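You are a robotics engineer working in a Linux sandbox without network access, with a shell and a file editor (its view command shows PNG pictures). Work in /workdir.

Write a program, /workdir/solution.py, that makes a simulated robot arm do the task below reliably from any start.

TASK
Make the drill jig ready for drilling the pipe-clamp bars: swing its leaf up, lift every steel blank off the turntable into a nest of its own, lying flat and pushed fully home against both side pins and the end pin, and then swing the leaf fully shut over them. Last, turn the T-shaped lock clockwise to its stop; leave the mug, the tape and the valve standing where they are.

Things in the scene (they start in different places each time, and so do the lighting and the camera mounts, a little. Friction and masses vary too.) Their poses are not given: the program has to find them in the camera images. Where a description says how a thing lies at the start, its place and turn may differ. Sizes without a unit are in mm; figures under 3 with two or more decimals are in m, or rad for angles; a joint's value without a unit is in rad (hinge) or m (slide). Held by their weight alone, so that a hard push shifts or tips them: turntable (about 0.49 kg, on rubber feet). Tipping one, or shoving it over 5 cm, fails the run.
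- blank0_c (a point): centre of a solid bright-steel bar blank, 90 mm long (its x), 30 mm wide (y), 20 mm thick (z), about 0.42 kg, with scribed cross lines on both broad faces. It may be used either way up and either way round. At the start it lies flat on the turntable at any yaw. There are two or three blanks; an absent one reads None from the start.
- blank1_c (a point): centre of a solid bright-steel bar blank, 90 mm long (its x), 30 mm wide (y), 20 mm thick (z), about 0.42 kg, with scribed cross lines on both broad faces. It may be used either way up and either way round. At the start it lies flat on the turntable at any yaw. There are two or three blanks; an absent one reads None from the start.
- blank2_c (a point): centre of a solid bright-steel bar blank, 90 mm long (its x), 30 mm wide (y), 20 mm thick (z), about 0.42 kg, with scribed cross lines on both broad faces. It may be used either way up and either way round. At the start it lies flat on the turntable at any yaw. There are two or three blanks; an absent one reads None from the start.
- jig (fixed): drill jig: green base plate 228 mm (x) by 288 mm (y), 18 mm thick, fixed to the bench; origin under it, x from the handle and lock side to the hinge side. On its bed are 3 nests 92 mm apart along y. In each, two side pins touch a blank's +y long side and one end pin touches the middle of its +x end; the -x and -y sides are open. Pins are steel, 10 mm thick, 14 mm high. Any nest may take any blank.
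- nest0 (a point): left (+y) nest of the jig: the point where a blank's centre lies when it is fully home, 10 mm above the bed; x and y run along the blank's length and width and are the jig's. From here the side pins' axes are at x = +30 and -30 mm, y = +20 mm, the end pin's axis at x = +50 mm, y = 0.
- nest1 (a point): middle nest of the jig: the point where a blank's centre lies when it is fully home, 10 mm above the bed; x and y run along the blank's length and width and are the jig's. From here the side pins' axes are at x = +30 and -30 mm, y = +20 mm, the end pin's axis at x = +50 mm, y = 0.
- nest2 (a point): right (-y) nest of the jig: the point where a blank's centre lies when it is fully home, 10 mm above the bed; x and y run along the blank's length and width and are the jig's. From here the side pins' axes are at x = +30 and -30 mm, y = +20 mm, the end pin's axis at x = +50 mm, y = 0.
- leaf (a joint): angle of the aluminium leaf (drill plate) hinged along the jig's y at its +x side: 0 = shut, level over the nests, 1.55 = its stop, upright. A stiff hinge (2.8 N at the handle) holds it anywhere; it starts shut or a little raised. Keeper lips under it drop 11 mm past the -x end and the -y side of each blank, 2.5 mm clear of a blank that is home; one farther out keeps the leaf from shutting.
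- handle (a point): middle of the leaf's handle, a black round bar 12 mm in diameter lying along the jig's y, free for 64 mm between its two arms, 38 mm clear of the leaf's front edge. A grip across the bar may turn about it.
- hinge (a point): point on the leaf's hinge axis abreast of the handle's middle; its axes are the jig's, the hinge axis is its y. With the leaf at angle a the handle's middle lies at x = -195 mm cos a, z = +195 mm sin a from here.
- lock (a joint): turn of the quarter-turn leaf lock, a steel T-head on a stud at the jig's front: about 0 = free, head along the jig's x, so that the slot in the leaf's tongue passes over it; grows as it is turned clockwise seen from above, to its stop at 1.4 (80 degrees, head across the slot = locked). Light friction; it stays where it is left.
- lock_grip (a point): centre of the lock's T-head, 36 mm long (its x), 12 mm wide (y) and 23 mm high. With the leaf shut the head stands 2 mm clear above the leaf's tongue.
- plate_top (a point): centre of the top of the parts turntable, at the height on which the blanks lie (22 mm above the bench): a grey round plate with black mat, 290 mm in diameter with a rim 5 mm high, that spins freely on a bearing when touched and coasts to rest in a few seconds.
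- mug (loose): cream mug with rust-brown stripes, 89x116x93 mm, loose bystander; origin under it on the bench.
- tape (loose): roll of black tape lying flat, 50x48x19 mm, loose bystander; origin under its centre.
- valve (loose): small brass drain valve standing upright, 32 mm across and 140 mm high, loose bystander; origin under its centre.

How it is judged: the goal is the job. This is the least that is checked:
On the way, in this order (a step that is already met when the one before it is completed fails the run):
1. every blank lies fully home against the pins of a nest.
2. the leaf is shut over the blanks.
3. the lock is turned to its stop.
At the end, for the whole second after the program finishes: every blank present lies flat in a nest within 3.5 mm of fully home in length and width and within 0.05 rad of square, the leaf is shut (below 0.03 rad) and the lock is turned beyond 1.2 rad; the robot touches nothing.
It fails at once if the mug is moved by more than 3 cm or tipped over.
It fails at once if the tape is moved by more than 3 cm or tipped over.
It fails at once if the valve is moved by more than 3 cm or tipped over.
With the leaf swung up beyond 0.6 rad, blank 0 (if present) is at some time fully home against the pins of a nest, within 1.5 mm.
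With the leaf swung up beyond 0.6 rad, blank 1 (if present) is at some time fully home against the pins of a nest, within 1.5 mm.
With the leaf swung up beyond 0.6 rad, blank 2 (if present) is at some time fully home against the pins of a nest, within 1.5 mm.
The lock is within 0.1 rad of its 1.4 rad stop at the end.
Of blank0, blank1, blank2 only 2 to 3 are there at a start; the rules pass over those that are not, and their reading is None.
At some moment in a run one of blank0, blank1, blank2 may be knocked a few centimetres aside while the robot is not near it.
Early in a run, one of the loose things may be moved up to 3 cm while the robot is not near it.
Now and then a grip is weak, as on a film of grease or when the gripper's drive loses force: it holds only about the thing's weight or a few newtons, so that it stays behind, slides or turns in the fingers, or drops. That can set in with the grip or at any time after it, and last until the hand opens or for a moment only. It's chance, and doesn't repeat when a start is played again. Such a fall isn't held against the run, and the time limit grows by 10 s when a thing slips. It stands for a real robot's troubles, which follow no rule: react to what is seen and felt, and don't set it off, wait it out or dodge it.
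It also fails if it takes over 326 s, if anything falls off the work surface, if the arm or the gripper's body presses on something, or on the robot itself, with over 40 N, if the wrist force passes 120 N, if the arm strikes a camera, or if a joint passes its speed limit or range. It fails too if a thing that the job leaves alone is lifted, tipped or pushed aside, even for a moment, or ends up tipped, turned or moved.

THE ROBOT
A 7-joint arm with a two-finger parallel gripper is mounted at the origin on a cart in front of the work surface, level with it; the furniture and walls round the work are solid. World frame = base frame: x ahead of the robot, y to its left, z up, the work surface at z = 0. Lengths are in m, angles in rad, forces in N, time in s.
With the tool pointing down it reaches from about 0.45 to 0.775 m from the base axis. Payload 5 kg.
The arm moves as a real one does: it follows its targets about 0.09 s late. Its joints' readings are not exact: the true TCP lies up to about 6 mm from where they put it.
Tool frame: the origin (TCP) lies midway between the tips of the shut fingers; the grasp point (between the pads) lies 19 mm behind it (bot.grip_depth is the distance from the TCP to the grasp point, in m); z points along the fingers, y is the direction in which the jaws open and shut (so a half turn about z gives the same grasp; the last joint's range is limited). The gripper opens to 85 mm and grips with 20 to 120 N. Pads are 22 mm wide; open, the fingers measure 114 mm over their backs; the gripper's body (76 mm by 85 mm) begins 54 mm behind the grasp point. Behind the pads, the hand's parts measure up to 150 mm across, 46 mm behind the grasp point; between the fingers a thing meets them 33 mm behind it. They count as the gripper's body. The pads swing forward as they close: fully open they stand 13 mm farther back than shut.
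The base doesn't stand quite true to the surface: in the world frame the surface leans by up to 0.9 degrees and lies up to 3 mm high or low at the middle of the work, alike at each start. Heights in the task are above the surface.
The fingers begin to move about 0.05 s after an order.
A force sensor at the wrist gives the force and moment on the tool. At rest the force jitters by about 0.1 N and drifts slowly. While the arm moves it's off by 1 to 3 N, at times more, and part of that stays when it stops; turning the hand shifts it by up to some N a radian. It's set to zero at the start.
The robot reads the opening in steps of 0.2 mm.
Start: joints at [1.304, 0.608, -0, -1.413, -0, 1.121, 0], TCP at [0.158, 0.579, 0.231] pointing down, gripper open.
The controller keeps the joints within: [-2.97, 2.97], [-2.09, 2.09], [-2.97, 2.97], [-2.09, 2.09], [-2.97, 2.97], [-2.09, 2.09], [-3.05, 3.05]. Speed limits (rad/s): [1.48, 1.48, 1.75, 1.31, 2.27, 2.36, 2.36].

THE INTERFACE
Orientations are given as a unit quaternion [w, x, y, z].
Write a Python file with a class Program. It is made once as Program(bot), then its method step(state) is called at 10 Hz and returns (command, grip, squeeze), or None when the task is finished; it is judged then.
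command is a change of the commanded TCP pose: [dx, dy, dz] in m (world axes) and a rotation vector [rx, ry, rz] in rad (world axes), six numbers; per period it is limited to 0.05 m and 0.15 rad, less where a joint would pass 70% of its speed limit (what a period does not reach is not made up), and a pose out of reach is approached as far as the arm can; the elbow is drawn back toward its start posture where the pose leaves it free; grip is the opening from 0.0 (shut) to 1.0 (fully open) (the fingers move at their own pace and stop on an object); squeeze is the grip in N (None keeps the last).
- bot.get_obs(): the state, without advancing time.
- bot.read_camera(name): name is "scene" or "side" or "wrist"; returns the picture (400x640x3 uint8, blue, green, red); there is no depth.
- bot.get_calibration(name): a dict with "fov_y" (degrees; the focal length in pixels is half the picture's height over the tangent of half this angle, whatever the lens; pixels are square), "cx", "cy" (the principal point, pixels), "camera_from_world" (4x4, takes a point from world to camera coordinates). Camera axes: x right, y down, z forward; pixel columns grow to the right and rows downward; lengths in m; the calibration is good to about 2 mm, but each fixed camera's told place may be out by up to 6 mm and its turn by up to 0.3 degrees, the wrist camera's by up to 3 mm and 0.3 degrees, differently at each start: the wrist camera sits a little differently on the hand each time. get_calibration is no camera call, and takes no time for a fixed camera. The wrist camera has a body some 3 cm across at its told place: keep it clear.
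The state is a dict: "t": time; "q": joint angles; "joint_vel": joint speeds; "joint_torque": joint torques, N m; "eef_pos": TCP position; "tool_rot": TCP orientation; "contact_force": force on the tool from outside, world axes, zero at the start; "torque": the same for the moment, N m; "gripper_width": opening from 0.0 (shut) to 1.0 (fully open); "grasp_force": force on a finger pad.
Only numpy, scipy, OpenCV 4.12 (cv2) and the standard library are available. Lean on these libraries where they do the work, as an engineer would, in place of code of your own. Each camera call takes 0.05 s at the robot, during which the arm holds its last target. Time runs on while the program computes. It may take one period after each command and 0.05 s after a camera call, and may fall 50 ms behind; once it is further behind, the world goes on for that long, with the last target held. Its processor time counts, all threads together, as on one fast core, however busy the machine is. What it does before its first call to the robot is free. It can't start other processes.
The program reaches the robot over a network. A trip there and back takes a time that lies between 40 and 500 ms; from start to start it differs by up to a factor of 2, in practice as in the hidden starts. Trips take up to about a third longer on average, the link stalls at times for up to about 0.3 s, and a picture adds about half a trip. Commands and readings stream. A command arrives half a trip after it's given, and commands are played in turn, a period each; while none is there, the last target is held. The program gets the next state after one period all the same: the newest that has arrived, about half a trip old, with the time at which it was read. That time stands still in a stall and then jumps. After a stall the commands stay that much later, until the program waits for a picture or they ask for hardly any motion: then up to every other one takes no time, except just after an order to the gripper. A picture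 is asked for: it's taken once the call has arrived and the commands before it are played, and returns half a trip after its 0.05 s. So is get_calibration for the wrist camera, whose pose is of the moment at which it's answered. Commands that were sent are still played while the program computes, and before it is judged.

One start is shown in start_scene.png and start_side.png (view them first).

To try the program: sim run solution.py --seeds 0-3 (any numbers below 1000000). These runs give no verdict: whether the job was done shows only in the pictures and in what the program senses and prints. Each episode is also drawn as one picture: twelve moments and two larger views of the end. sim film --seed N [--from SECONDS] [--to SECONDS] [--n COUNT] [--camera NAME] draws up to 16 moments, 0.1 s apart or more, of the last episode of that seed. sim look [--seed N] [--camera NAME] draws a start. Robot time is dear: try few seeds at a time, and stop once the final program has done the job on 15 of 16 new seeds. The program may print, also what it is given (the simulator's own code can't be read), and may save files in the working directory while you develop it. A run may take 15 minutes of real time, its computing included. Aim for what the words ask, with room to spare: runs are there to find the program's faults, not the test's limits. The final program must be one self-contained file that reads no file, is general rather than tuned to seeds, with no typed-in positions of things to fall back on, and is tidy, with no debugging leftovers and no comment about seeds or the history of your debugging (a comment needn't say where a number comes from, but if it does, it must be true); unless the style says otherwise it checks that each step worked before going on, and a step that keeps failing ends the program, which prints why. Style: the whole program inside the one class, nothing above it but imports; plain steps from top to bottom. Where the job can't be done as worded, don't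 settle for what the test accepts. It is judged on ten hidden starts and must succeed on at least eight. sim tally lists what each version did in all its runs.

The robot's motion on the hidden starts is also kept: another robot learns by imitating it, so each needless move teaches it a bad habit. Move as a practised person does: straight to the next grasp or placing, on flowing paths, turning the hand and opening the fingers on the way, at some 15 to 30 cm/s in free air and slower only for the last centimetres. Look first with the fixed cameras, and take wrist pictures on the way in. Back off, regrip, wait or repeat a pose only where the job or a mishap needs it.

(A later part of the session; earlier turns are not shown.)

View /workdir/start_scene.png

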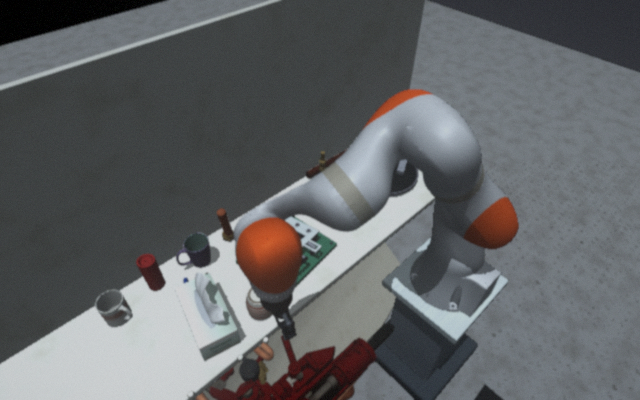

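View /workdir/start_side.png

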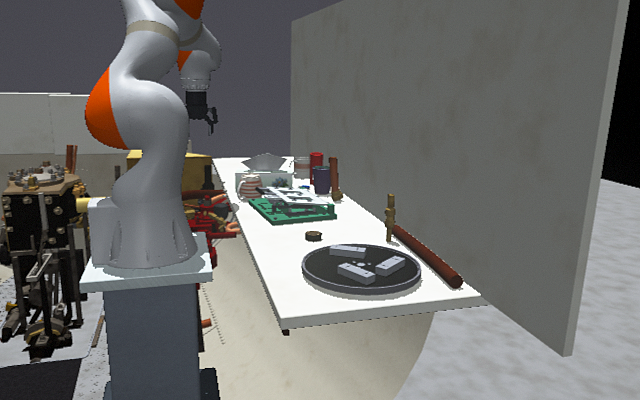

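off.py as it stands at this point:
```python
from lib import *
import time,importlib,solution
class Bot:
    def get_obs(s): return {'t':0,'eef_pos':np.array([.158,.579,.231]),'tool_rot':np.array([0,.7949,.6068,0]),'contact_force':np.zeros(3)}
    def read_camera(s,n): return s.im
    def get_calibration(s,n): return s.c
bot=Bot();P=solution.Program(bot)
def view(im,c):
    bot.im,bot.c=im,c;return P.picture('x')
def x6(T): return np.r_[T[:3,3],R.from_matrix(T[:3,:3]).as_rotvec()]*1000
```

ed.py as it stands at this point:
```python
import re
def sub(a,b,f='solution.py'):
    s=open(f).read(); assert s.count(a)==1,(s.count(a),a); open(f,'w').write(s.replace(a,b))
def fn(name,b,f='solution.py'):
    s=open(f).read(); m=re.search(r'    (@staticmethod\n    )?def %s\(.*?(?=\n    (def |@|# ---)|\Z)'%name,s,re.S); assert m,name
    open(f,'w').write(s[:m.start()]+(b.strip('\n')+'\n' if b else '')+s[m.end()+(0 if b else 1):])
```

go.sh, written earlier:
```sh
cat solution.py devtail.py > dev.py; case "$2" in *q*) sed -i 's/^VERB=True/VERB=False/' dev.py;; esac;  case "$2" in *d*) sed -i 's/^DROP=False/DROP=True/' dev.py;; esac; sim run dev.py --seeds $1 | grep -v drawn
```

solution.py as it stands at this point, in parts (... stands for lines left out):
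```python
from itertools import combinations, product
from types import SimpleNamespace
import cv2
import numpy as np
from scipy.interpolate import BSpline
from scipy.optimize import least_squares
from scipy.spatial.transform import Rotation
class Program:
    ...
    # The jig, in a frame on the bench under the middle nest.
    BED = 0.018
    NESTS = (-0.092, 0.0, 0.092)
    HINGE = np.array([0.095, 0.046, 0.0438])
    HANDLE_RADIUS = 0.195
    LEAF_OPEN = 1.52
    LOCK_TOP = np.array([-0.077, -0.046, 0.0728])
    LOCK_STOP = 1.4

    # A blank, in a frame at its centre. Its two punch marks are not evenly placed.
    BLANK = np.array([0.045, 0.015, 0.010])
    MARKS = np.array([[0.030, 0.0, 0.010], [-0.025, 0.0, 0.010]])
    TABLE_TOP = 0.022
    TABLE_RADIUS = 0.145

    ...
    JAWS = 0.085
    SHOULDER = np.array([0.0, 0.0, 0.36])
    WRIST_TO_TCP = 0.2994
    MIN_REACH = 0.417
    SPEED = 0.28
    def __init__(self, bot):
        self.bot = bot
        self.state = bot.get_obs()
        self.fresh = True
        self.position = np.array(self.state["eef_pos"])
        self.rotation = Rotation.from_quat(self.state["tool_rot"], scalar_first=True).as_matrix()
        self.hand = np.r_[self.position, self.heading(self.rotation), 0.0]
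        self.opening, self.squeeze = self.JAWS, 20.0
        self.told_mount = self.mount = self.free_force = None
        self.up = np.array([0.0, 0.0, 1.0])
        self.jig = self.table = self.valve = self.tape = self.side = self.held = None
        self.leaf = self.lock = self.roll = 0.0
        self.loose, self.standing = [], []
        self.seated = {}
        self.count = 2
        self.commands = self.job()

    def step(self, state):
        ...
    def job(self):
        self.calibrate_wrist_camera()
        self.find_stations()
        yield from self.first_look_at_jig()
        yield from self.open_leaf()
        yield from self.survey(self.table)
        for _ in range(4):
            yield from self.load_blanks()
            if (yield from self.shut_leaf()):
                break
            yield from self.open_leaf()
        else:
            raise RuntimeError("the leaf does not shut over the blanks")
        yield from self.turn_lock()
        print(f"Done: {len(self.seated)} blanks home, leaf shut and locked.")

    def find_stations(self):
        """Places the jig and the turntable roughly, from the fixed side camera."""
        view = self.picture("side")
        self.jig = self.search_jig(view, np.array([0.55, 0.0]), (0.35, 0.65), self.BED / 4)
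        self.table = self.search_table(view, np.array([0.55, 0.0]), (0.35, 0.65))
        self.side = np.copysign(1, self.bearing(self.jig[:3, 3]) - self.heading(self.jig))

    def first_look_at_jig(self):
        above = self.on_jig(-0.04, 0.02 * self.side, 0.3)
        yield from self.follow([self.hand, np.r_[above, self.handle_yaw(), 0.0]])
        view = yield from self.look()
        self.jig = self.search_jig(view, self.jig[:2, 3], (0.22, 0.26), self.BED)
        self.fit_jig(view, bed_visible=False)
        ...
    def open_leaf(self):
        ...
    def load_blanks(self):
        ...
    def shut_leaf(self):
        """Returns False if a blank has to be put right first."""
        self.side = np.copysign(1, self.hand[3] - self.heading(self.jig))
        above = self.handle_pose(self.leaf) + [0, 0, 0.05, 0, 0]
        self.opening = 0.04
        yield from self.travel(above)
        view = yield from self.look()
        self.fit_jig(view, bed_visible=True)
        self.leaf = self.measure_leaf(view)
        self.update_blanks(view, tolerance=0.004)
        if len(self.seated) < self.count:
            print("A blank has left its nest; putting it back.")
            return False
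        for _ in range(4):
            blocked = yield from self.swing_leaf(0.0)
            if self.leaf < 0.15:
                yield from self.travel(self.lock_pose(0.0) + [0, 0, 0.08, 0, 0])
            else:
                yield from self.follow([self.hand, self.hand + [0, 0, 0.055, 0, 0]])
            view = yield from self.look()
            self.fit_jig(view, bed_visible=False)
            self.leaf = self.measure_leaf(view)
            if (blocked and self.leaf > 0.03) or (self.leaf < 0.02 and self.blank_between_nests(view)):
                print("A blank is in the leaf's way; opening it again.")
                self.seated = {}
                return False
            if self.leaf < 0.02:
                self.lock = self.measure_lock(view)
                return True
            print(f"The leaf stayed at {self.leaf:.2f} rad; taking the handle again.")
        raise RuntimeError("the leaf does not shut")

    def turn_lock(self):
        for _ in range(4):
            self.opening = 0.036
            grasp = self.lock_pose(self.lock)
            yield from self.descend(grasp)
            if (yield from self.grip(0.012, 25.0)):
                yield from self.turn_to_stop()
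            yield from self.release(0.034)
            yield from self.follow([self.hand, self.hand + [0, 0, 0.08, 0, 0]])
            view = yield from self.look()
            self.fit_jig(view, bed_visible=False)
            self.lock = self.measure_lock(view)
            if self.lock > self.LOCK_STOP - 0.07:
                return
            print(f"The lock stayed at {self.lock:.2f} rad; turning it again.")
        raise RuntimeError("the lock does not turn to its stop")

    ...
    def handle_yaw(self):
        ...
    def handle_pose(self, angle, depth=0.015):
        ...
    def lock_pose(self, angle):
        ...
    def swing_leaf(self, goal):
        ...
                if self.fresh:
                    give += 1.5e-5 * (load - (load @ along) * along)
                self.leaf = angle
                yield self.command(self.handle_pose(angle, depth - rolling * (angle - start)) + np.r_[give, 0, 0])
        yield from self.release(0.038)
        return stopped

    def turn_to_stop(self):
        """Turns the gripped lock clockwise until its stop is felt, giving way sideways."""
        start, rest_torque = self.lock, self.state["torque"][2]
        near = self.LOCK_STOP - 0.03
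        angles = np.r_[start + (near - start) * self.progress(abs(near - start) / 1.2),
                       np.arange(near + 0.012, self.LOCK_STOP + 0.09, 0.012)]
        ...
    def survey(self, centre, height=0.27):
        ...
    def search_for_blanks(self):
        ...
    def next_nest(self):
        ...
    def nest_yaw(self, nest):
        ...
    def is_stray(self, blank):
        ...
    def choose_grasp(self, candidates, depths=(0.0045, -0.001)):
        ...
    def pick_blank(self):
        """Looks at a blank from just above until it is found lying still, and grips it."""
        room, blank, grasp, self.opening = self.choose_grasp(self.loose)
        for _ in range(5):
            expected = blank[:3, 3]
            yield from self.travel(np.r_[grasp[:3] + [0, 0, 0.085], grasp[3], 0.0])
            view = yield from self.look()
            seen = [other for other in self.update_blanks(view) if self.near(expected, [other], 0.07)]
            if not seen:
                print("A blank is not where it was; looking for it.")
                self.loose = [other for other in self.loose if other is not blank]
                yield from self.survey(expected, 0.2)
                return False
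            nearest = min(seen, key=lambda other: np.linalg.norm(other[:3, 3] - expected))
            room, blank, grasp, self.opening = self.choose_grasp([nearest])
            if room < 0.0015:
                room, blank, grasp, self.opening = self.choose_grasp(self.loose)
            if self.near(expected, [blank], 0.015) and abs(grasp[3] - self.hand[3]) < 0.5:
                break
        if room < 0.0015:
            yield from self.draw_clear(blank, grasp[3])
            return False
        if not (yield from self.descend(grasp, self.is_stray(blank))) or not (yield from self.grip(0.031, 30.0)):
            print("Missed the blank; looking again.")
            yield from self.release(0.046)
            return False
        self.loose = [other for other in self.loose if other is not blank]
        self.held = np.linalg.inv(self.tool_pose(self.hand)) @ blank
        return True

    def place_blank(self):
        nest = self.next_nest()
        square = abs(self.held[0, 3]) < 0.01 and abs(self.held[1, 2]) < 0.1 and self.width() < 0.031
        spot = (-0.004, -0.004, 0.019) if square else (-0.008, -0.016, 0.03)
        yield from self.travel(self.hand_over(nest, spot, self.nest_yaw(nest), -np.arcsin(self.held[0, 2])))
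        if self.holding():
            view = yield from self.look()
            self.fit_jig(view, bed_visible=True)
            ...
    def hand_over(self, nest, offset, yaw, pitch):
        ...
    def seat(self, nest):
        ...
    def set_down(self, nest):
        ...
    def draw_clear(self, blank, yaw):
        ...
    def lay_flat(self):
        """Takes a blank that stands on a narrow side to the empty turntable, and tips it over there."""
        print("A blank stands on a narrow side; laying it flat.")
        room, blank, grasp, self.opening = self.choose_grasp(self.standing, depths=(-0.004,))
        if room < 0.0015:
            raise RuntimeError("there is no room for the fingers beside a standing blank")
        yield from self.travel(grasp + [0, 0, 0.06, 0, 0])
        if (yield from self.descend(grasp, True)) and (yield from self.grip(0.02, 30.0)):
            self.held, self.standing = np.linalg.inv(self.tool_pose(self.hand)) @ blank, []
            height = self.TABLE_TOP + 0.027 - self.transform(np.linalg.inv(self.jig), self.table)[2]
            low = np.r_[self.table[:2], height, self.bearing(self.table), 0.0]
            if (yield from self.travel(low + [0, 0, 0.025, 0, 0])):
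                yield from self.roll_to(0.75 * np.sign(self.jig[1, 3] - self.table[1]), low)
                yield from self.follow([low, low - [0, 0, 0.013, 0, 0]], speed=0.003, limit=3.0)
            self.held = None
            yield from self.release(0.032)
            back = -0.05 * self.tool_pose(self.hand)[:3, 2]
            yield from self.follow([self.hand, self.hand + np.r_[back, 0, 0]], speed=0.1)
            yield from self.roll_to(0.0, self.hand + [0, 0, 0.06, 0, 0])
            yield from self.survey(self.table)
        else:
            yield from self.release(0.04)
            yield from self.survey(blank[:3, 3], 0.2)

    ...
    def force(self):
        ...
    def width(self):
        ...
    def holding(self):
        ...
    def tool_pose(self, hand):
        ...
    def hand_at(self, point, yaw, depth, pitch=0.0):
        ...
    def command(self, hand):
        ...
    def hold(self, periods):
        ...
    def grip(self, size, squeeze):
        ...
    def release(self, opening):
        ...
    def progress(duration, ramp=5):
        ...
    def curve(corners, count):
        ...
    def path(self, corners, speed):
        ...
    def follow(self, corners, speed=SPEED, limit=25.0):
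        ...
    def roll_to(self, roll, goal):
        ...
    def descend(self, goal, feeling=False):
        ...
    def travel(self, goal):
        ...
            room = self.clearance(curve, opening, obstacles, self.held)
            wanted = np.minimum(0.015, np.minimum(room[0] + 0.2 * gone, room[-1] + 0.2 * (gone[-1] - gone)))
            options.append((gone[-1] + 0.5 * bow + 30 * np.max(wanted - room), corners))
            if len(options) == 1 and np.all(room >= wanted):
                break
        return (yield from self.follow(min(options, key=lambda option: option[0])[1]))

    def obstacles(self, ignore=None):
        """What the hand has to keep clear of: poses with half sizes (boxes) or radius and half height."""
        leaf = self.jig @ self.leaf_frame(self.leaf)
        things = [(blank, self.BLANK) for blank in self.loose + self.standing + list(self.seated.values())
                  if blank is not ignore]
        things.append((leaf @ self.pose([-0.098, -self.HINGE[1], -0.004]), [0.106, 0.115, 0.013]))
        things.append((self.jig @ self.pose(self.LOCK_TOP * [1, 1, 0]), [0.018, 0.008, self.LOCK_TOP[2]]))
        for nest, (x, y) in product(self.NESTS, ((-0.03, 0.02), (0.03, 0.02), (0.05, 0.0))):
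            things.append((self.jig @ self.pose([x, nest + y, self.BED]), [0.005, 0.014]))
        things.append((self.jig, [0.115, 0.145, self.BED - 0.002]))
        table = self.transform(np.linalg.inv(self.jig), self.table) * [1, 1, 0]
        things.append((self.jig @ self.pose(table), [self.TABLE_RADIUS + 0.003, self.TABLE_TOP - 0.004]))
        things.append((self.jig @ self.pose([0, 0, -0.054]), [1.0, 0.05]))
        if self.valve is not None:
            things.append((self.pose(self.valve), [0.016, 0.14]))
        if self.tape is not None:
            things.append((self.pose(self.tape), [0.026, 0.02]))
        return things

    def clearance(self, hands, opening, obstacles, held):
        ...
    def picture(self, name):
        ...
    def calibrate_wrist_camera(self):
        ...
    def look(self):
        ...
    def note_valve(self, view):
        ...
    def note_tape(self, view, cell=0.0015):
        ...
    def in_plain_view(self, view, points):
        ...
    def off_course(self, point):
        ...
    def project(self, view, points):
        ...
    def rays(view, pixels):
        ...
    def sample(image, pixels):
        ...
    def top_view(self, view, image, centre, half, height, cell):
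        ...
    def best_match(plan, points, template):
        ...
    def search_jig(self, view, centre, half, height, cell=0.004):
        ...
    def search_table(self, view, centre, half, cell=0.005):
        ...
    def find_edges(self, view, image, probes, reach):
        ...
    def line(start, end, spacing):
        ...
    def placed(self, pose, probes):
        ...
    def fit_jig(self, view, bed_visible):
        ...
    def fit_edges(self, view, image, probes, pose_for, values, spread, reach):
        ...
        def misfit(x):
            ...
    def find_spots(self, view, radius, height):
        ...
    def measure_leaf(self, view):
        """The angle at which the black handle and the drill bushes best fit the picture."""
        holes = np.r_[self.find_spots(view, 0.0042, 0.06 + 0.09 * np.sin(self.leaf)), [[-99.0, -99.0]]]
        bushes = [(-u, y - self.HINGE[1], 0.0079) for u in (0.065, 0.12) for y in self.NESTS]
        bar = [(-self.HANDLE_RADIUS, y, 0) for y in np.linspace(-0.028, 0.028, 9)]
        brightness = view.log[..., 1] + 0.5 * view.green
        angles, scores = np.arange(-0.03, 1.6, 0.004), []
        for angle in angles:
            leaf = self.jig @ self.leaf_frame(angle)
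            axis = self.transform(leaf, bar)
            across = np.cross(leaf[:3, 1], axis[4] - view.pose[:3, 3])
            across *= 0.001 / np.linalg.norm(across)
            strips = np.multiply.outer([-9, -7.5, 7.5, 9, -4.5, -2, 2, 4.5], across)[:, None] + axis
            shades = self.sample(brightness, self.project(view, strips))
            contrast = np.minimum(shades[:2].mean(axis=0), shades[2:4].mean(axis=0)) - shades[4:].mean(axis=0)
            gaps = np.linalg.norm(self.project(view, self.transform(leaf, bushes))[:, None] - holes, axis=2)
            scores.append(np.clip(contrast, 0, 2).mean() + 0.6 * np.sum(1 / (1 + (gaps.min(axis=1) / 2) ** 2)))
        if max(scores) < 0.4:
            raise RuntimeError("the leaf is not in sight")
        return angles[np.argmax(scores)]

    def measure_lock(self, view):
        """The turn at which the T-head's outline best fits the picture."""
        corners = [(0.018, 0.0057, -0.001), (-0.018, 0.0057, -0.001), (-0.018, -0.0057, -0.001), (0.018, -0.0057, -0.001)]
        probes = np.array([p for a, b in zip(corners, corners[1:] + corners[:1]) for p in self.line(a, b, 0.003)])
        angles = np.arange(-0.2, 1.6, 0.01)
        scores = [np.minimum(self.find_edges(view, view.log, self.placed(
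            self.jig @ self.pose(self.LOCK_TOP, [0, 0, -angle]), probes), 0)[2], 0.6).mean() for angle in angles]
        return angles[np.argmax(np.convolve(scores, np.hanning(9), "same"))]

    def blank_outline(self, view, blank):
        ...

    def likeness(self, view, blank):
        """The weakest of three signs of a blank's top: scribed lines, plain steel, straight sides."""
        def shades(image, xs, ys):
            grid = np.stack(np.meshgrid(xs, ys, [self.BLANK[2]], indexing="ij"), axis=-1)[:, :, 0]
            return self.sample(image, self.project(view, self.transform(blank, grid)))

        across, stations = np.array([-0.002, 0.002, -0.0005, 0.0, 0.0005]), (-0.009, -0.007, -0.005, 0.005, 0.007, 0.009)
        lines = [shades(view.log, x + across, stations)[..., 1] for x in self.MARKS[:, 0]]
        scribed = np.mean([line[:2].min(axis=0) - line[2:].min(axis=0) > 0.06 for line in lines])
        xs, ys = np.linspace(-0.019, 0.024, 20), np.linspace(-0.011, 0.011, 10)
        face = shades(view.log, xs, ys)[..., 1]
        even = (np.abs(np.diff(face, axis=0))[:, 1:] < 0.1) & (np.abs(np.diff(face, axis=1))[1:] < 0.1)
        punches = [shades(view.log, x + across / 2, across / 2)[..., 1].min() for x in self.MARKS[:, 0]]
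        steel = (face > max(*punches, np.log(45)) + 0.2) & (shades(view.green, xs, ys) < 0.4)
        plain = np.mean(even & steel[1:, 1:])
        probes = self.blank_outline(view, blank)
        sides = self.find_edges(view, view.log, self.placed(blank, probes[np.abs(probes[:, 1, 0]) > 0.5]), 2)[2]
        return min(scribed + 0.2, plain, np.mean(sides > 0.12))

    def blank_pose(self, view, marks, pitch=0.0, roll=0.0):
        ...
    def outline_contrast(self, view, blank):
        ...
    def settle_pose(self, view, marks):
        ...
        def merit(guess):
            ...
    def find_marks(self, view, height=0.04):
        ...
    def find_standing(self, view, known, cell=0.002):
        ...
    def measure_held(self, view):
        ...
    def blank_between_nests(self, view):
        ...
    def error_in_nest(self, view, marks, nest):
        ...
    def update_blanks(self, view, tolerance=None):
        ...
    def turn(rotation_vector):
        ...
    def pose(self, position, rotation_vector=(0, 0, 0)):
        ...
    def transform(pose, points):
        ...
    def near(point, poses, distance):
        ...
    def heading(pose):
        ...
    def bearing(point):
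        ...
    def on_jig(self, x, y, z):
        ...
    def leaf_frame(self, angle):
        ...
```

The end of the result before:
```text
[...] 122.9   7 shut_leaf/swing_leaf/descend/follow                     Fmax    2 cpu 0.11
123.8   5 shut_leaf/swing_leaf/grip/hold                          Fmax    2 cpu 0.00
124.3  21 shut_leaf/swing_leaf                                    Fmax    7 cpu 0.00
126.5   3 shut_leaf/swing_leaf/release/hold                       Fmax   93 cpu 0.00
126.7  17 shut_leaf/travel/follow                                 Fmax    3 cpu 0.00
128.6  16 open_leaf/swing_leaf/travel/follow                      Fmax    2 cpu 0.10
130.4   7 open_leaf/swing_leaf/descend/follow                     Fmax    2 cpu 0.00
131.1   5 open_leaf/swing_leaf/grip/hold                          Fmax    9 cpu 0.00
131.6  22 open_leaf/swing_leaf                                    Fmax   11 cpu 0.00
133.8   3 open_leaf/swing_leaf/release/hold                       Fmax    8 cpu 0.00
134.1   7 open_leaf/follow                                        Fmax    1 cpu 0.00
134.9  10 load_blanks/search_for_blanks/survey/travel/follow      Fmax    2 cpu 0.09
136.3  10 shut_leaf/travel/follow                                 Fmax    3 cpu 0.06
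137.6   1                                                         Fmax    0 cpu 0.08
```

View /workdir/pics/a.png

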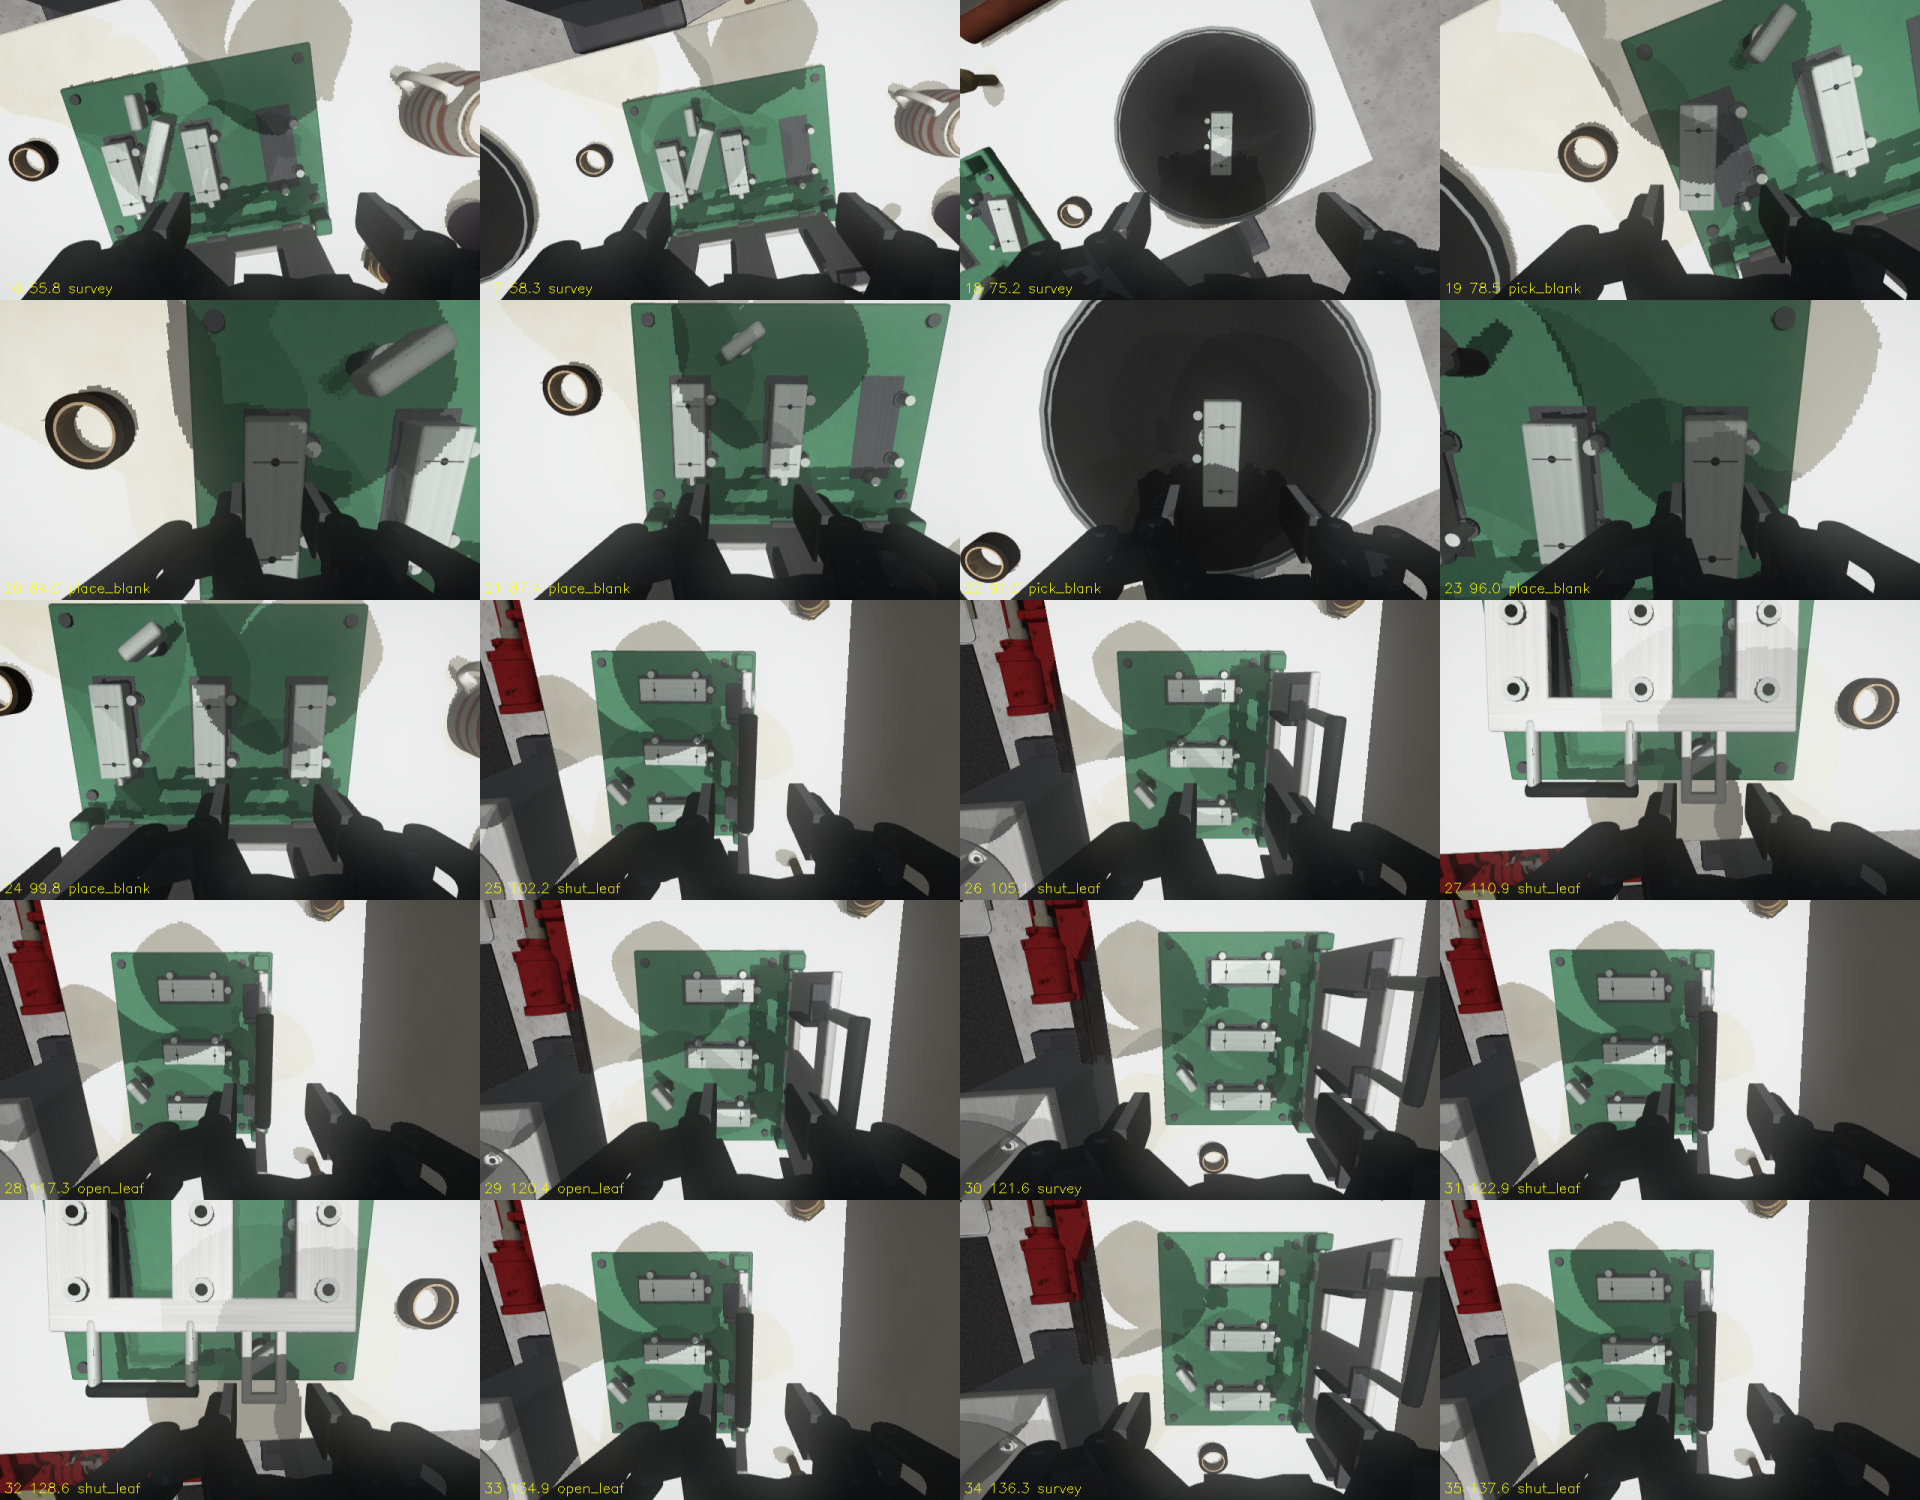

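```bash
cd /workdir && cat > t13.py <<'EOF'
from off import *
import sys,glob
for f in sorted(glob.glob('d/r*.pkl')):
    PP,L=pickle.load(open(f,'rb'));o=[]
    for i,p in enumerate(PP):
        if p['by'] not in('shut_leaf','open_leaf','first_look_at_jig') or p.get('table') is None: continue
        v=view(p['im'],p['c']);P.up=p['up'];P.jig=p['jig'];P.table=p['table'];P.leaf=p['leaf']
        if p['by'][0]=='f': P.jig=P.search_jig(v,P.jig[:2,3],(.22,.26),P.BED)
        P.fit_jig(v,P.leaf>1.2)
        try: a=P.measure_leaf(v)
        except RuntimeError: a=-9
        A,S=P.dbg;S=np.array(S);far=np.abs(A-A[S.argmax()])>.1
        o.append('%d%s %.2f>%.3f s%.2f/%.2f'%(i,p['by'][0],p['leaf'],a,S.max(),S[far].max())+(' L%.2f'%P.measure_lock(v) if p['by'][0]=='s' and P.leaf>1 else '')+' |')
    print(f[3:8],*o)
EOF
python3 - <<'EOF'
from ed import *
sub("        if max(scores) < 0.4:","        self.dbg=angles,scores\n        if max(scores) < 0.4:")
EOF
python3 t13.py
```

```text
02232 2f 0.00>0.170 s4.18/1.39 | 3o 1.52>1.502 s0.51/0.15 | 25s 1.50>1.158 s0.45/0.39 L0.95 | 26s 1.16>1.506 s0.98/0.23 L0.95 | 27s 0.06>0.198 s4.38/0.49 | 28o 1.52>1.170 s0.59/0.45 | 29o 1.17>1.518 s0.99/0.21 | 31s 1.52>1.518 s0.43/0.34 L0.95 | 32s 0.06>0.202 s4.59/0.38 | 33o 1.52>1.518 s0.46/0.20 | 35s 1.52>-9.000 s0.40/0.35 L0.96 |
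08920 2f 0.00>0.370 s5.32/1.29 | 3o 1.52>1.514 s1.64/0.38 | 19s 1.51>1.510 s1.68/0.37 L0.12 | 20s 0.01>-0.006 s4.92/0.41 |
10722 1f 0.00>0.398 s4.63/0.39 | 2o 1.52>1.494 s0.85/0.17 | 10s 1.49>1.494 s0.88/0.17 L0.12 | 11s 0.02>-0.002 s5.10/0.39 |
30368 2f 0.00>0.394 s4.39/0.53 | 3o 1.52>1.510 s0.69/0.20 | 17s 1.51>1.510 s0.73/0.13 L0.09 | 21s 1.51>1.510 s0.75/0.16 L0.08 | 22s -0.03>-0.002 s4.46/0.42 |
34500 1f 0.00>0.250 s5.35/2.53 | 2o 1.52>1.506 s1.51/0.26 | 15s 1.51>1.506 s1.52/0.30 L0.10 | 16o 1.52>1.518 s1.49/0.34 |
37056 2f 0.00>0.198 s5.16/2.29 | 3o 1.52>1.514 s1.53/0.72 | 27s 1.51>1.514 s1.72/0.26 L0.08 | 28s 0.01>-0.002 s5.00/0.64 |
50944 2f 0.00>0.030 s5.29/2.54 | 3o 1.52>1.510 s1.68/0.20 | 25s 1.51>1.514 s1.61/0.37 L0.10 | 26s 0.01>-0.002 s5.28/0.38 |
73856 2f 0.00>0.302 s4.40/0.53 | 3o 1.52>1.506 s0.86/0.38 | 20s 1.51>1.506 s0.78/0.15 L0.02 | 21s -0.03>-0.006 s4.34/0.46 |
80064 2f 0.00>0.278 s4.24/0.55 | 3o 1.52>1.506 s0.72/0.12 | 16s 1.51>1.502 s0.76/0.12 L0.01 | 17s -0.00>-0.006 s4.45/0.42 |
90096 2f 0.00>0.022 s4.77/1.93 | 3o 1.52>1.502 s1.43/0.18 | 14s 1.50>1.498 s1.48/0.17 L-0.01 | 15o 1.52>1.518 s1.45/0.19 | 21s 1.52>1.514 s1.40/0.31 L0.01 | 22s -0.03>-0.002 s4.48/0.61 |
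90097 2f 0.00>0.358 s4.21/0.57 | 3o 1.52>1.502 s0.48/0.16 | 11s 1.50>1.498 s0.49/0.17 L0.12 | 12s -0.01>-0.002 s4.42/0.43 |
90102 2f 0.00>0.314 s5.39/1.96 | 3o 1.52>1.502 s1.22/0.50 | 14s 1.50>1.502 s1.32/0.32 L0.01 | 15s 0.01>-0.006 s4.77/0.46 |
90103 2f 0.00>0.006 s5.21/1.79 | 3o 1.52>1.502 s1.69/0.42 | 14s 1.50>1.502 s1.67/0.30 L0.04 | 15s 0.01>-0.002 s4.75/0.42 |
90104 2f 0.00>0.050 s4.36/1.50 | 3o 1.52>1.506 s0.96/0.21 |
90111 2f 0.00>0.278 s5.28/0.60 | 3o 1.52>1.494 s1.54/0.54 | 11s 1.49>1.498 s1.55/0.28 L0.07 | 12s -0.02>-0.002 s5.17/0.44 |
90112 2f 0.00>0.306 s5.40/2.06 | 3o 1.52>1.510 s1.53/0.38 |
90118 2f 0.00>0.134 s4.41/1.82 | 3o 1.52>1.494 s1.26/0.14 | 11s 1.49>1.494 s1.22/0.20 L0.11 | 12s 0.00>-0.006 s4.42/0.44 |
91256
```

```bash
cd /workdir && python3 - <<'EOF'
from ed import *
sub('''            contrast = np.minimum(shades[:2].mean(axis=0), shades[2:4].mean(axis=0)) - shades[4:].mean(axis=0)
''','''            sides = np.clip([shades[:2].mean(axis=0), shades[2:4].mean(axis=0)] - shades[4:].max(axis=0), 0, 2)
''')
sub('''np.clip(contrast, 0, 2).mean() + 0.6''','''np.sqrt(sides[0] * sides[1]).mean() + 0.6''')
sub('''        brightness = view.log[..., 1] + 0.5 * view.green
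''','''        haze = cv2.blur(cv2.erode(view.image[..., 1], np.ones((121, 121))), (61, 61))
        brightness = np.log(np.maximum(view.image[..., 1] - haze, 0) + 20) + 0.3 * view.green
''')
EOF
python3 t13.py
```

```text
02232 2f 0.00>0.170 s4.48/1.64 | 3o 1.52>1.506 s0.82/0.15 | 25s 1.50>1.506 s0.74/0.41 L0.95 | 26s 1.16>1.506 s1.17/0.18 L0.95 | 27s 0.06>0.202 s4.65/0.49 | 28o 1.52>1.518 s0.82/0.52 | 29o 1.17>1.514 s1.19/0.13 | 31s 1.52>1.518 s0.78/0.29 L0.95 | 32s 0.06>0.202 s4.84/0.26 | 33o 1.52>1.518 s0.82/0.16 | 35s 1.52>1.514 s0.77/0.30 L0.96 |
08920 2f 0.00>0.370 s5.06/1.12 | 3o 1.52>1.514 s1.47/0.28 | 19s 1.51>1.510 s1.58/0.21 L0.12 | 20s 0.01>-0.006 s4.82/0.41 |
10722 1f 0.00>0.398 s4.74/0.39 | 2o 1.52>1.498 s1.02/0.10 | 10s 1.49>1.498 s1.04/0.14 L0.12 | 11s 0.02>-0.002 s4.92/0.39 |
30368 2f 0.00>0.390 s4.79/0.76 | 3o 1.52>1.510 s1.02/0.22 | 17s 1.51>1.510 s1.10/0.14 L0.09 | 21s 1.51>1.510 s1.13/0.17 L0.08 | 22s -0.03>-0.002 s4.82/0.42 |
34500 1f 0.00>0.246 s5.19/2.29 | 2o 1.52>1.506 s1.51/0.26 | 15s 1.51>1.506 s1.56/0.28 L0.10 | 16o 1.52>1.514 s1.53/0.25 |
37056 2f 0.00>0.198 s4.94/2.07 | 3o 1.52>1.514 s1.35/0.72 | 27s 1.51>1.514 s1.52/0.21 L0.08 | 28s 0.01>-0.006 s4.87/0.44 |
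50944 2f 0.00>0.030 s4.89/2.13 | 3o 1.52>1.510 s1.57/0.07 | 25s 1.51>1.514 s1.54/0.29 L0.10 | 26s 0.01>-0.006 s5.01/0.40 |
73856 2f 0.00>0.302 s4.45/0.53 | 3o 1.52>1.506 s1.17/0.39 | 20s 1.51>1.510 s1.15/0.13 L0.02 | 21s -0.03>-0.006 s4.55/0.46 |
80064 2f 0.00>0.278 s4.35/0.54 | 3o 1.52>1.506 s0.90/0.10 | 16s 1.51>1.502 s0.97/0.13 L0.01 | 17s -0.00>-0.006 s4.67/0.42 |
90096 2f 0.00>0.022 s4.57/1.49 | 3o 1.52>1.502 s1.39/0.09 | 14s 1.50>1.502 s1.44/0.09 L-0.01 | 15o 1.52>1.514 s1.40/0.12 | 21s 1.52>1.514 s1.37/0.26 L0.01 | 22s -0.03>-0.002 s4.37/1.25 |
90097 2f 0.00>0.358 s4.55/0.57 | 3o 1.52>1.502 s0.83/0.15 | 11s 1.50>1.502 s0.85/0.09 L0.12 | 12s -0.01>-0.002 s4.81/0.43 |
90102 2f 0.00>0.314 s5.00/1.61 | 3o 1.52>1.502 s1.09/0.35 | 14s 1.50>1.502 s1.20/0.24 L0.01 | 15s 0.01>-0.006 s4.44/0.46 |
90103 2f 0.00>0.010 s4.92/1.31 | 3o 1.52>1.502 s1.57/0.29 | 14s 1.50>1.506 s1.64/0.24 L0.04 | 15s 0.01>-0.002 s4.44/0.42 |
90104 2f 0.00>0.054 s4.89/1.12 | 3o 1.52>1.506 s1.37/0.22 |
90111 2f 0.00>0.278 s4.89/0.60 | 3o 1.52>1.498 s1.46/0.54 | 11s 1.49>1.502 s1.53/0.22 L0.07 | 12s -0.02>-0.002 s4.86/0.44 |
90112 2f 0.00>0.306 s5.13/1.82 | 3o 1.52>1.506 s1.47/0.25 |
90118 2f 0.00>0.134 s4.25/1.46 | 3o 1.52>1.494 s1.25/0.10 | 11s 1.49>1.494 s1.22/0.12 L0.11 | 12s 0.00>-0.006 s4.02/0.44 |
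91256
```

```bash
cd /workdir && cat > e15.py <<'EOF'
from ed import *
sub('''        self.dbg=angles,scores
''','')
sub('''        return angles[np.argmax(scores)]

    def measure_lock''','''        return angles[np.argmax(scores + 0.25 * (np.abs(angles - self.leaf) < 0.1))]

    def measure_lock''')
sub('"""The angle at which the black handle and the drill bushes best fit the picture."""','"""The angle at which the handle and the drill bushes best fit the picture, in doubt the last one known."""')
sub('''        yield from self.turn_lock()
''','''        yield from self.turn_lock(self.LOCK_STOP)
''')
sub('''        """Returns False if a blank has to be put right first."""''','''        """Returns False if something had to be, or has to be, put right first."""''')
sub('''            print("A blank has left its nest; putting it back.")
            return False
''','''            print("A blank has left its nest; putting it back.")
            return False
        if self.measure_lock(view) > 0.2:
            print("The lock is not in line with the leaf's slot; turning it back.")
            yield from self.travel(self.lock_pose(0.0) + [0, 0, 0.08, 0, 0])
            yield from self.look_at_lock()
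            yield from self.turn_lock(self.LOCK_FREE)
            return False
''')
sub('''    LOCK_STOP = 1.4
''','''    LOCK_FREE = 0.05
    LOCK_STOP = 1.4
''')
fn('turn_lock','''
    def turn_lock(self, goal):
        for _ in range(4):
            self.opening = 0.036
            yield from self.descend(self.lock_pose(self.lock))
            if (yield from self.grip(0.012, 25.0)):
                yield from self.twist(goal)
            yield from self.release(0.034)
            yield from self.follow([self.hand, self.hand + [0, 0, 0.08, 0, 0]])
            yield from self.look_at_lock()
            if abs(self.lock - goal) < 0.07:
                return
            print(f"The lock stayed at {self.lock:.2f} rad; turning it again.")
        raise RuntimeError("the lock does not turn")
''')
fn('turn_to_stop','''
    def twist(self, goal):
        """Turns the gripped lock, giving way sideways. When locking, goes on until the stop is felt."""
        start, rest_torque, locking = self.lock, self.state["torque"][2], goal == self.LOCK_STOP
        end = goal - 0.03 if locking else goal
        angles = start + (end - start) * self.progress(abs(end - start) / 1.2)
        give = np.zeros(3)
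        for angle in np.r_[angles, np.arange(end + 0.012, goal + 0.09, 0.012) if locking else []]:
            if angle > self.LOCK_STOP - 0.13 and self.state["torque"][2] - rest_torque > 0.3:
                break
            if self.fresh:
                give[:2] += 1.5e-5 * (self.force() - self.free_force)[:2]
            yield self.command(self.lock_pose(angle) + np.r_[give, 0, 0])

    def look_at_lock(self):
        view = yield from self.look()
        self.fit_jig(view, bed_visible=False)
        self.lock = self.measure_lock(view)
''')
EOF
python3 e15.py; python3 - <<'EOF'
s=open('t13.py').read().replace("A,S=P.dbg;S=np.array(S);far=np.abs(A-A[S.argmax()])>.1","").replace(" s%.2f/%.2f","").replace(",S.max(),S[far].max()","")
open('t13.py','w').write(s)
EOF
python3 t13.py | head -4; cat t7.py; python3 t7.py
```

```text
02232 2f 0.00>0.170 | 3o 1.52>1.506 | 25s 1.50>1.506 L0.95 | 26s 1.16>1.506 L0.95 | 27s 0.06>0.202 | 28o 1.52>1.518 | 29o 1.17>1.514 | 31s 1.52>1.518 L0.95 | 32s 0.06>0.202 | 33o 1.52>1.518 | 35s 1.52>1.514 L0.96 |
08920 2f 0.00>0.370 | 3o 1.52>1.514 | 19s 1.51>1.510 L0.12 | 20s 0.01>-0.006 |
10722 1f 0.00>0.398 | 2o 1.52>1.498 | 10s 1.49>1.498 L0.12 | 11s 0.02>-0.002 |
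30368 2f 0.00>0.390 | 3o 1.52>1.510 | 17s 1.51>1.510 L0.09 | 21s 1.51>1.510 L0.08 | 22s -0.03>-0.002 |
from off import *
bm=solution.Program.best_match
def b2(plan,points,t):
    r=bm(plan,points,t);S.append(r[0]);return r
P.best_match=b2
for f in sorted(glob.glob('d/r*.pkl')):
    PP,L=pickle.load(open(f,'rb'));p=[p for p in PP if p['name']=='side'][0];bot.im,bot.c=p['im'],p['c'];S=[];P.find_stations()
    print(f,'jig %.2f table %.2f'%(max(S[:-1]),S[-1]),np.round(x6(P.jig)[[0,1,5]]),np.round(P.table[:2],3),end=' ')
    s=[p for p in PP if p['by']=='survey']
    if s:
        t=P.search_table(view(s[0]['im'],s[0]['c']),P.table[:2],(.24,.24));print('err',np.round((x6(P.jig)-x6(s[0]['jig']))[[0,1,5]]),np.round((P.table-t)[:2]*1000),'%.2f'%S[-1],end='')
    print()
d/r02232.pkl jig 0.48 table 0.50 [464. 226. -30.] [ 0.41  -0.285] err [  1. -10.  40.] [-10. -50.] 0.67
d/r08920.pkl jig 0.48 table 0.51 [ 448. -282.  -60.] [0.465 0.19 ] err [ -6. -22.   2.] [-25. -60.] 0.54
d/r10722.pkl jig 0.47 table 0.47 [472. 214. 180.] [ 0.48 -0.2 ] err [  7. -19.   8.] [-10. -55.] 0.74
d/r30368.pkl jig 0.50 table 0.38 [ 488. -190. -180.] [0.515 0.18 ] err [ -6. -24.  10.] [-0. 10.] 0.81
d/r34500.pkl jig 0.50 table 0.49 [ 476. -266. -210.] [0.515 0.155] err [ -5. -23. -11.] [-0. 15.] 0.71
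d/r37056.pkl jig 0.43 table 0.43 [ 492. -190. -180.] [0.445 0.215] err [ 2. -6. 17.] [-25. -60.] 0.62
d/r50944.pkl jig 0.51 table 0.51 [ 416.  294. -120.] [ 0.445 -0.21 ] err [-9. -7. 18.] [-25. -50.] 0.74
d/r73856.pkl jig 0.53 table 0.52 [536. 242. -90.] [ 0.42  -0.165] err [-1. -4. 14.] [ 5. 15.] 0.72
d/r80064.pkl jig 0.46 table 0.61 [484. 222. 150.] [ 0.445 -0.285] err [ -3. -13.  14.] [-20. -50.] 0.74
d/r90096.pkl jig 0.42 table 0.55 [504. 250. -90.] [ 0.445 -0.23 ] err [-4. -4. 25.] [-15. -50.] 0.78
d/r90097.pkl jig 0.39 table 0.59 [468. 274.  60.] [ 0.47 -0.19] err [  3.   1. -43.] [-25. -40.] 0.80
d/r90102.pkl jig 0.51 table 0.32 [ 508. -166. -150.] [0.555 0.235] err [ 3. -5. 22.] [15. 45.] 0.66
d/r90103.pkl jig 0.43 table 0.56 [ 500. -250.  120.] [0.46  0.135] err [  2. -23.  13.] [-15. -60.] 0.54
d/r90104.pkl jig 0.45 table 0.48 [ 488. -238. -150.] [0.47  0.195] err [ -3. -21.  22.] [ 5. 20.] 0.75
d/r90111.pkl jig 0.52 table 0.54 [448. 274. -90.] [ 0.465 -0.145] err [-1. 10.  6.] [-15. -45.] 0.80
d/r90112.pkl jig 0.48 table 0.51 [ 484. -250.  -60.] [0.445 0.26 ] err [ 2. -7. -4.] [ -0. -30.] 0.74
d/r90118.pkl jig 0.47 table 0.58 [556. 174.  30.] [ 0.44 -0.29] err [  1. -22.   5.] [-10. -55.] 0.64
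d/r91256.pkl jig 0.45 table 0.55 [ 480. -198. -150.] [0.49  0.235]
```

```bash
cd /workdir && cat > t14.py <<'EOF'
from off import *
E={}
for f in sorted(glob.glob('d/r*.pkl')):
    PP,L=pickle.load(open(f,'rb'));p=[p for p in PP if p['name']=='side'][0];s=[p for p in PP if p['by']=='survey']
    if not s: continue
    v=view(p['im'],p['c']);P.TABLE_TOP=.022;t0=P.search_table(v,np.array([.55,0]),(.35,.65))
    t=P.search_table(view(s[0]['im'],s[0]['c']),t0[:2],(.24,.24))
    for h in(.022,.017,.012,.007):
        P.TABLE_TOP=h;E.setdefault(h,[]).append((P.search_table(v,np.array([.55,0]),(.35,.65))-t)[:2]*1000)
for h in E: print(h,np.round(E[h]).astype(int).T)
EOF
python3 t14.py
```

```text
0.022 [[-10 -25 -10   0   0 -25 -25   5 -20 -15 -25  15 -15   5 -15   0 -10]
 [-50 -60 -55  10  15 -60 -50  15 -50 -50 -40  45 -60  20 -45 -30 -55]]
0.017 [[ -5 -20 -10   5  10 -25 -20  10 -15 -10 -20  20 -10  10 -10   5  -5]
 [-40 -45 -40  30  35 -45 -35  30 -40 -40 -25  70 -45  40 -30 -15 -45]]
0.012 [[ -5 -15  -5  10  15 -20 -15  -5 -15 -10 -10  25  -5  15  -5  10  -5]
 [-30 -30 -30  45  55 -25 -25 -25 -30 -25 -10  90 -30  60 -20   0 -35]]
0.007 [[  0 -10   0  15  20 -15 -10   0 -10  -5  -5  30   0   0  -5  10   0]
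 [-20 -15 -20  65  75 -10 -15 -15 -20 -15   0 110 -10  -5 -10  15 -25]]
```

```bash
cd /workdir && sh go.sh 16 qd; python3 -m pyflakes solution.py 2>&1 | head; awk 'length>120{print FILENAME":"FNR": "length}' solution.py; wc -l solution.py
```

```text
seed 16: stopped at 61.12 s: the force at the wrist passed 120 N (61.12 s, 0.77 s of it while the program computed)
  peaks (forces smoothed over 0.04 s; joint_speed as a share of its limit): {'wrist_N': 124.47, 'joint_speed': 0.54}
  printed:
       14.9 FORCED DROP [ 0.43583327 -0.07116406  0.07129513]
    The blank slipped out of the fingers; looking for it.
       33.3 FORCED DROP [ 0.39321866 -0.01782278  0.14703894]
    The blank slipped out of the fingers; looking for it.
       53.0 FORCED DROP [0.44949214 0.22230725 0.09730613]
    The blank slipped out of the fingers; looking for it.
1 run
solution.py:867: 122
solution.py:891: 121
1063 solution.py
```

```bash
cd /workdir && sim film --seed 16 --from 55.5 --to 61.1 --n 9 --camera wrist
```

```text
picture: /workdir/pics/part_3_16.png
```

View /workdir/pics/part_3_16.png

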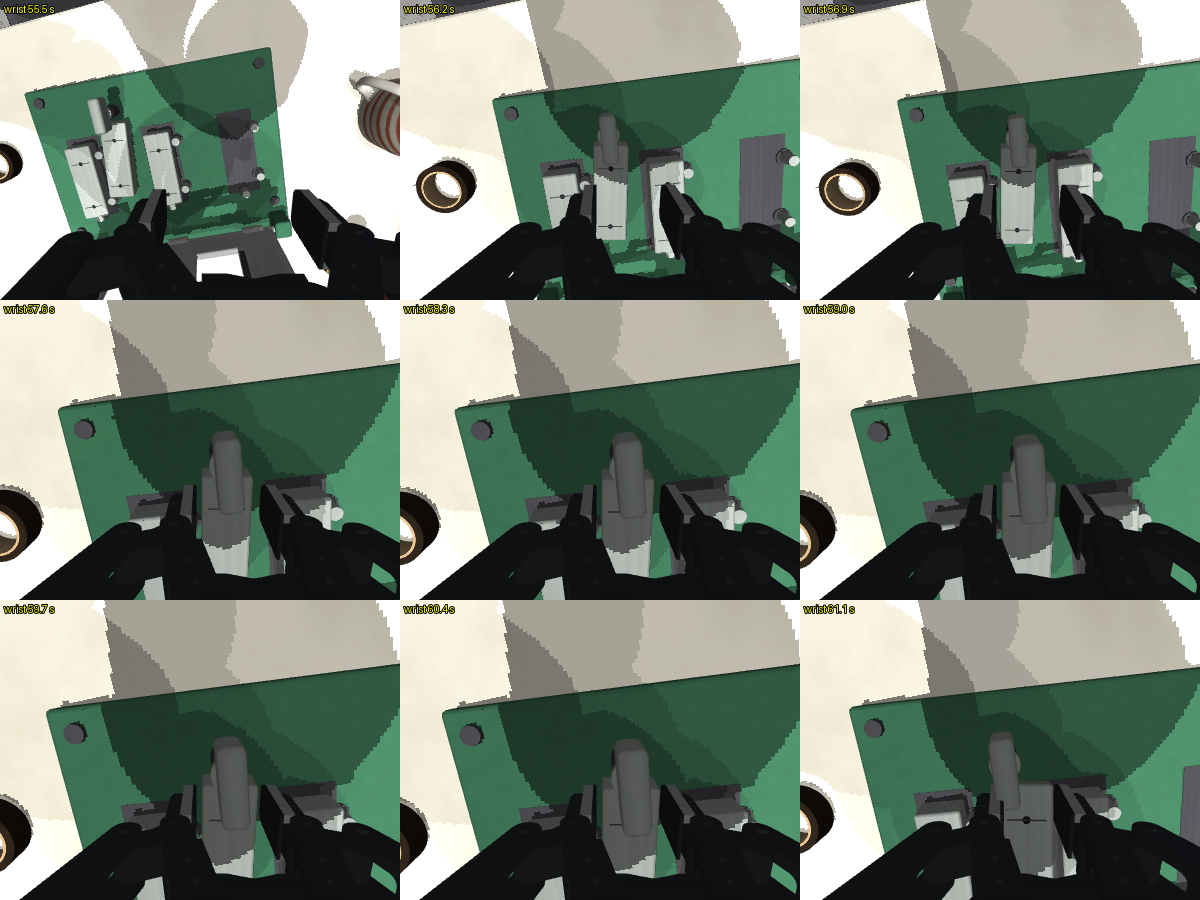

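```bash
cd /workdir && cat > e16.py <<'EOF'
from ed import *
sub('''        self.loose = [other for other in self.loose if other is not blank]
        self.held = np.linalg.inv(self.tool_pose(self.hand)) @ blank
        return True
''','''        self.loose = [other for other in self.loose if other is not blank]
        yield from self.take(blank)
        return True

    def take(self, blank):
        """Notes how a blank is held, and draws it out lengthwise if it reaches under the lock's head."""
        self.held = np.linalg.inv(self.tool_pose(self.hand)) @ blank
        away = blank[:3, 0] * np.sign(blank[:3, 0] @ (blank[:3, 3] - self.on_jig(*self.LOCK_TOP)))
        way = self.hand + np.outer(np.arange(0, 0.06, 0.004), np.r_[away, 0, 0])
        first_free = np.argmax(self.clearance(way, 2 * self.BLANK[1], [self.lock_box()], self.held) > 0.006)
        if first_free:
            yield from self.follow([self.hand, way[first_free]], speed=0.015, limit=15.0)
''')
sub('''            self.held, self.standing = np.linalg.inv(self.tool_pose(self.hand)) @ blank, []
''','''            self.standing = []
            yield from self.take(blank)
''')
sub('''        things.append((self.jig @ self.pose(self.LOCK_TOP * [1, 1, 0]), [0.018, 0.008, self.LOCK_TOP[2]]))
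''','''        things.append(self.lock_box())
''')
sub('''    def obstacles(self''','''    def lock_box(self):
        return self.jig @ self.pose(self.LOCK_TOP * [1, 1, 0]), [0.018, 0.008, self.LOCK_TOP[2]]

    def obstacles(self''')
sub('''        corners = [(0.018, 0.0057, -0.001), (-0.018, 0.0057, -0.001), (-0.018, -0.0057, -0.001), (0.018, -0.0057, -0.001)]
''','''        corners = [(0.018 * x, 0.0057 * y, -0.001) for x, y in ((1, 1), (-1, 1), (-1, -1), (1, -1))]
''')
sub('''        across, stations = np.array([-0.002, 0.002, -0.0005, 0.0, 0.0005]), (-0.009, -0.007, -0.005, 0.005, 0.007, 0.009)
''','''        across = np.array([-0.002, 0.002, -0.0005, 0.0, 0.0005])
        stations = (-0.009, -0.007, -0.005, 0.005, 0.007, 0.009)
''')
EOF
python3 e16.py; sh go.sh 16 qd; sim run solution.py --seeds 18-21
```

```text
seed 16: stopped at 65.16 s: the force at the wrist passed 120 N (65.16 s, 0.92 s of it while the program computed)
  peaks (forces smoothed over 0.04 s; joint_speed as a share of its limit): {'wrist_N': 127.48, 'joint_speed': 0.54}
  printed:
       14.9 FORCED DROP [ 0.43583138 -0.07094448  0.07130908]
    The blank slipped out of the fingers; looking for it.
       33.7 FORCED DROP [ 0.39308548 -0.0176396   0.1469979 ]
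    The blank slipped out of the fingers; looking for it.
       54.0 FORCED DROP [0.45022835 0.22691973 0.0970414 ]
    The blank slipped out of the fingers; looking for it.
    The blank is not square in the fingers; setting it down.
    The blank is not home yet; taking it again.
1 run
seed 18: ran (73.06 s, 1.29 s of it while the program computed)
  peaks (forces smoothed over 0.04 s; joint_speed as a share of its limit): {'wrist_N': 60.54, 'joint_speed': 0.5}
  printed:
    The blank slipped out of the fingers; looking for it.
    The blank is not square in the fingers; setting it down.
    The blank is not home yet; taking it again.
    Done: 3 blanks home, leaf shut and locked.
seed 19: ran (48.55 s, 0.79 s of it while the program computed)
  peaks (forces smoothed over 0.04 s; joint_speed as a share of its limit): {'wrist_N': 51.85, 'joint_speed': 0.57}
  printed:
    A blank is not where it was; looking for it.
    Done: 2 blanks home, leaf shut and locked.
seed 20: ran (60.77 s, 0.57 s of it while the program computed)
  peaks (forces smoothed over 0.04 s; joint_speed as a share of its limit): {'wrist_N': 57.15, 'joint_speed': 0.5}
  printed:
    The blank slipped out of the fingers; looking for it.
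    Done: 3 blanks home, leaf shut and locked.
seed 21: ran (56.43 s, 0.74 s of it while the program computed)
  peaks (forces smoothed over 0.04 s; joint_speed as a share of its limit): {'wrist_N': 53.3, 'joint_speed': 0.54}
  printed:
    Done: 3 blanks home, leaf shut and locked.
seed 18 drawn, picture: /workdir/pics/film_42_18.png
seed 19 drawn, picture: /workdir/pics/film_42_19.png
seed 20 drawn, picture: /workdir/pics/film_42_20.png
seed 21 drawn, picture: /workdir/pics/film_42_21.png
4 run
```

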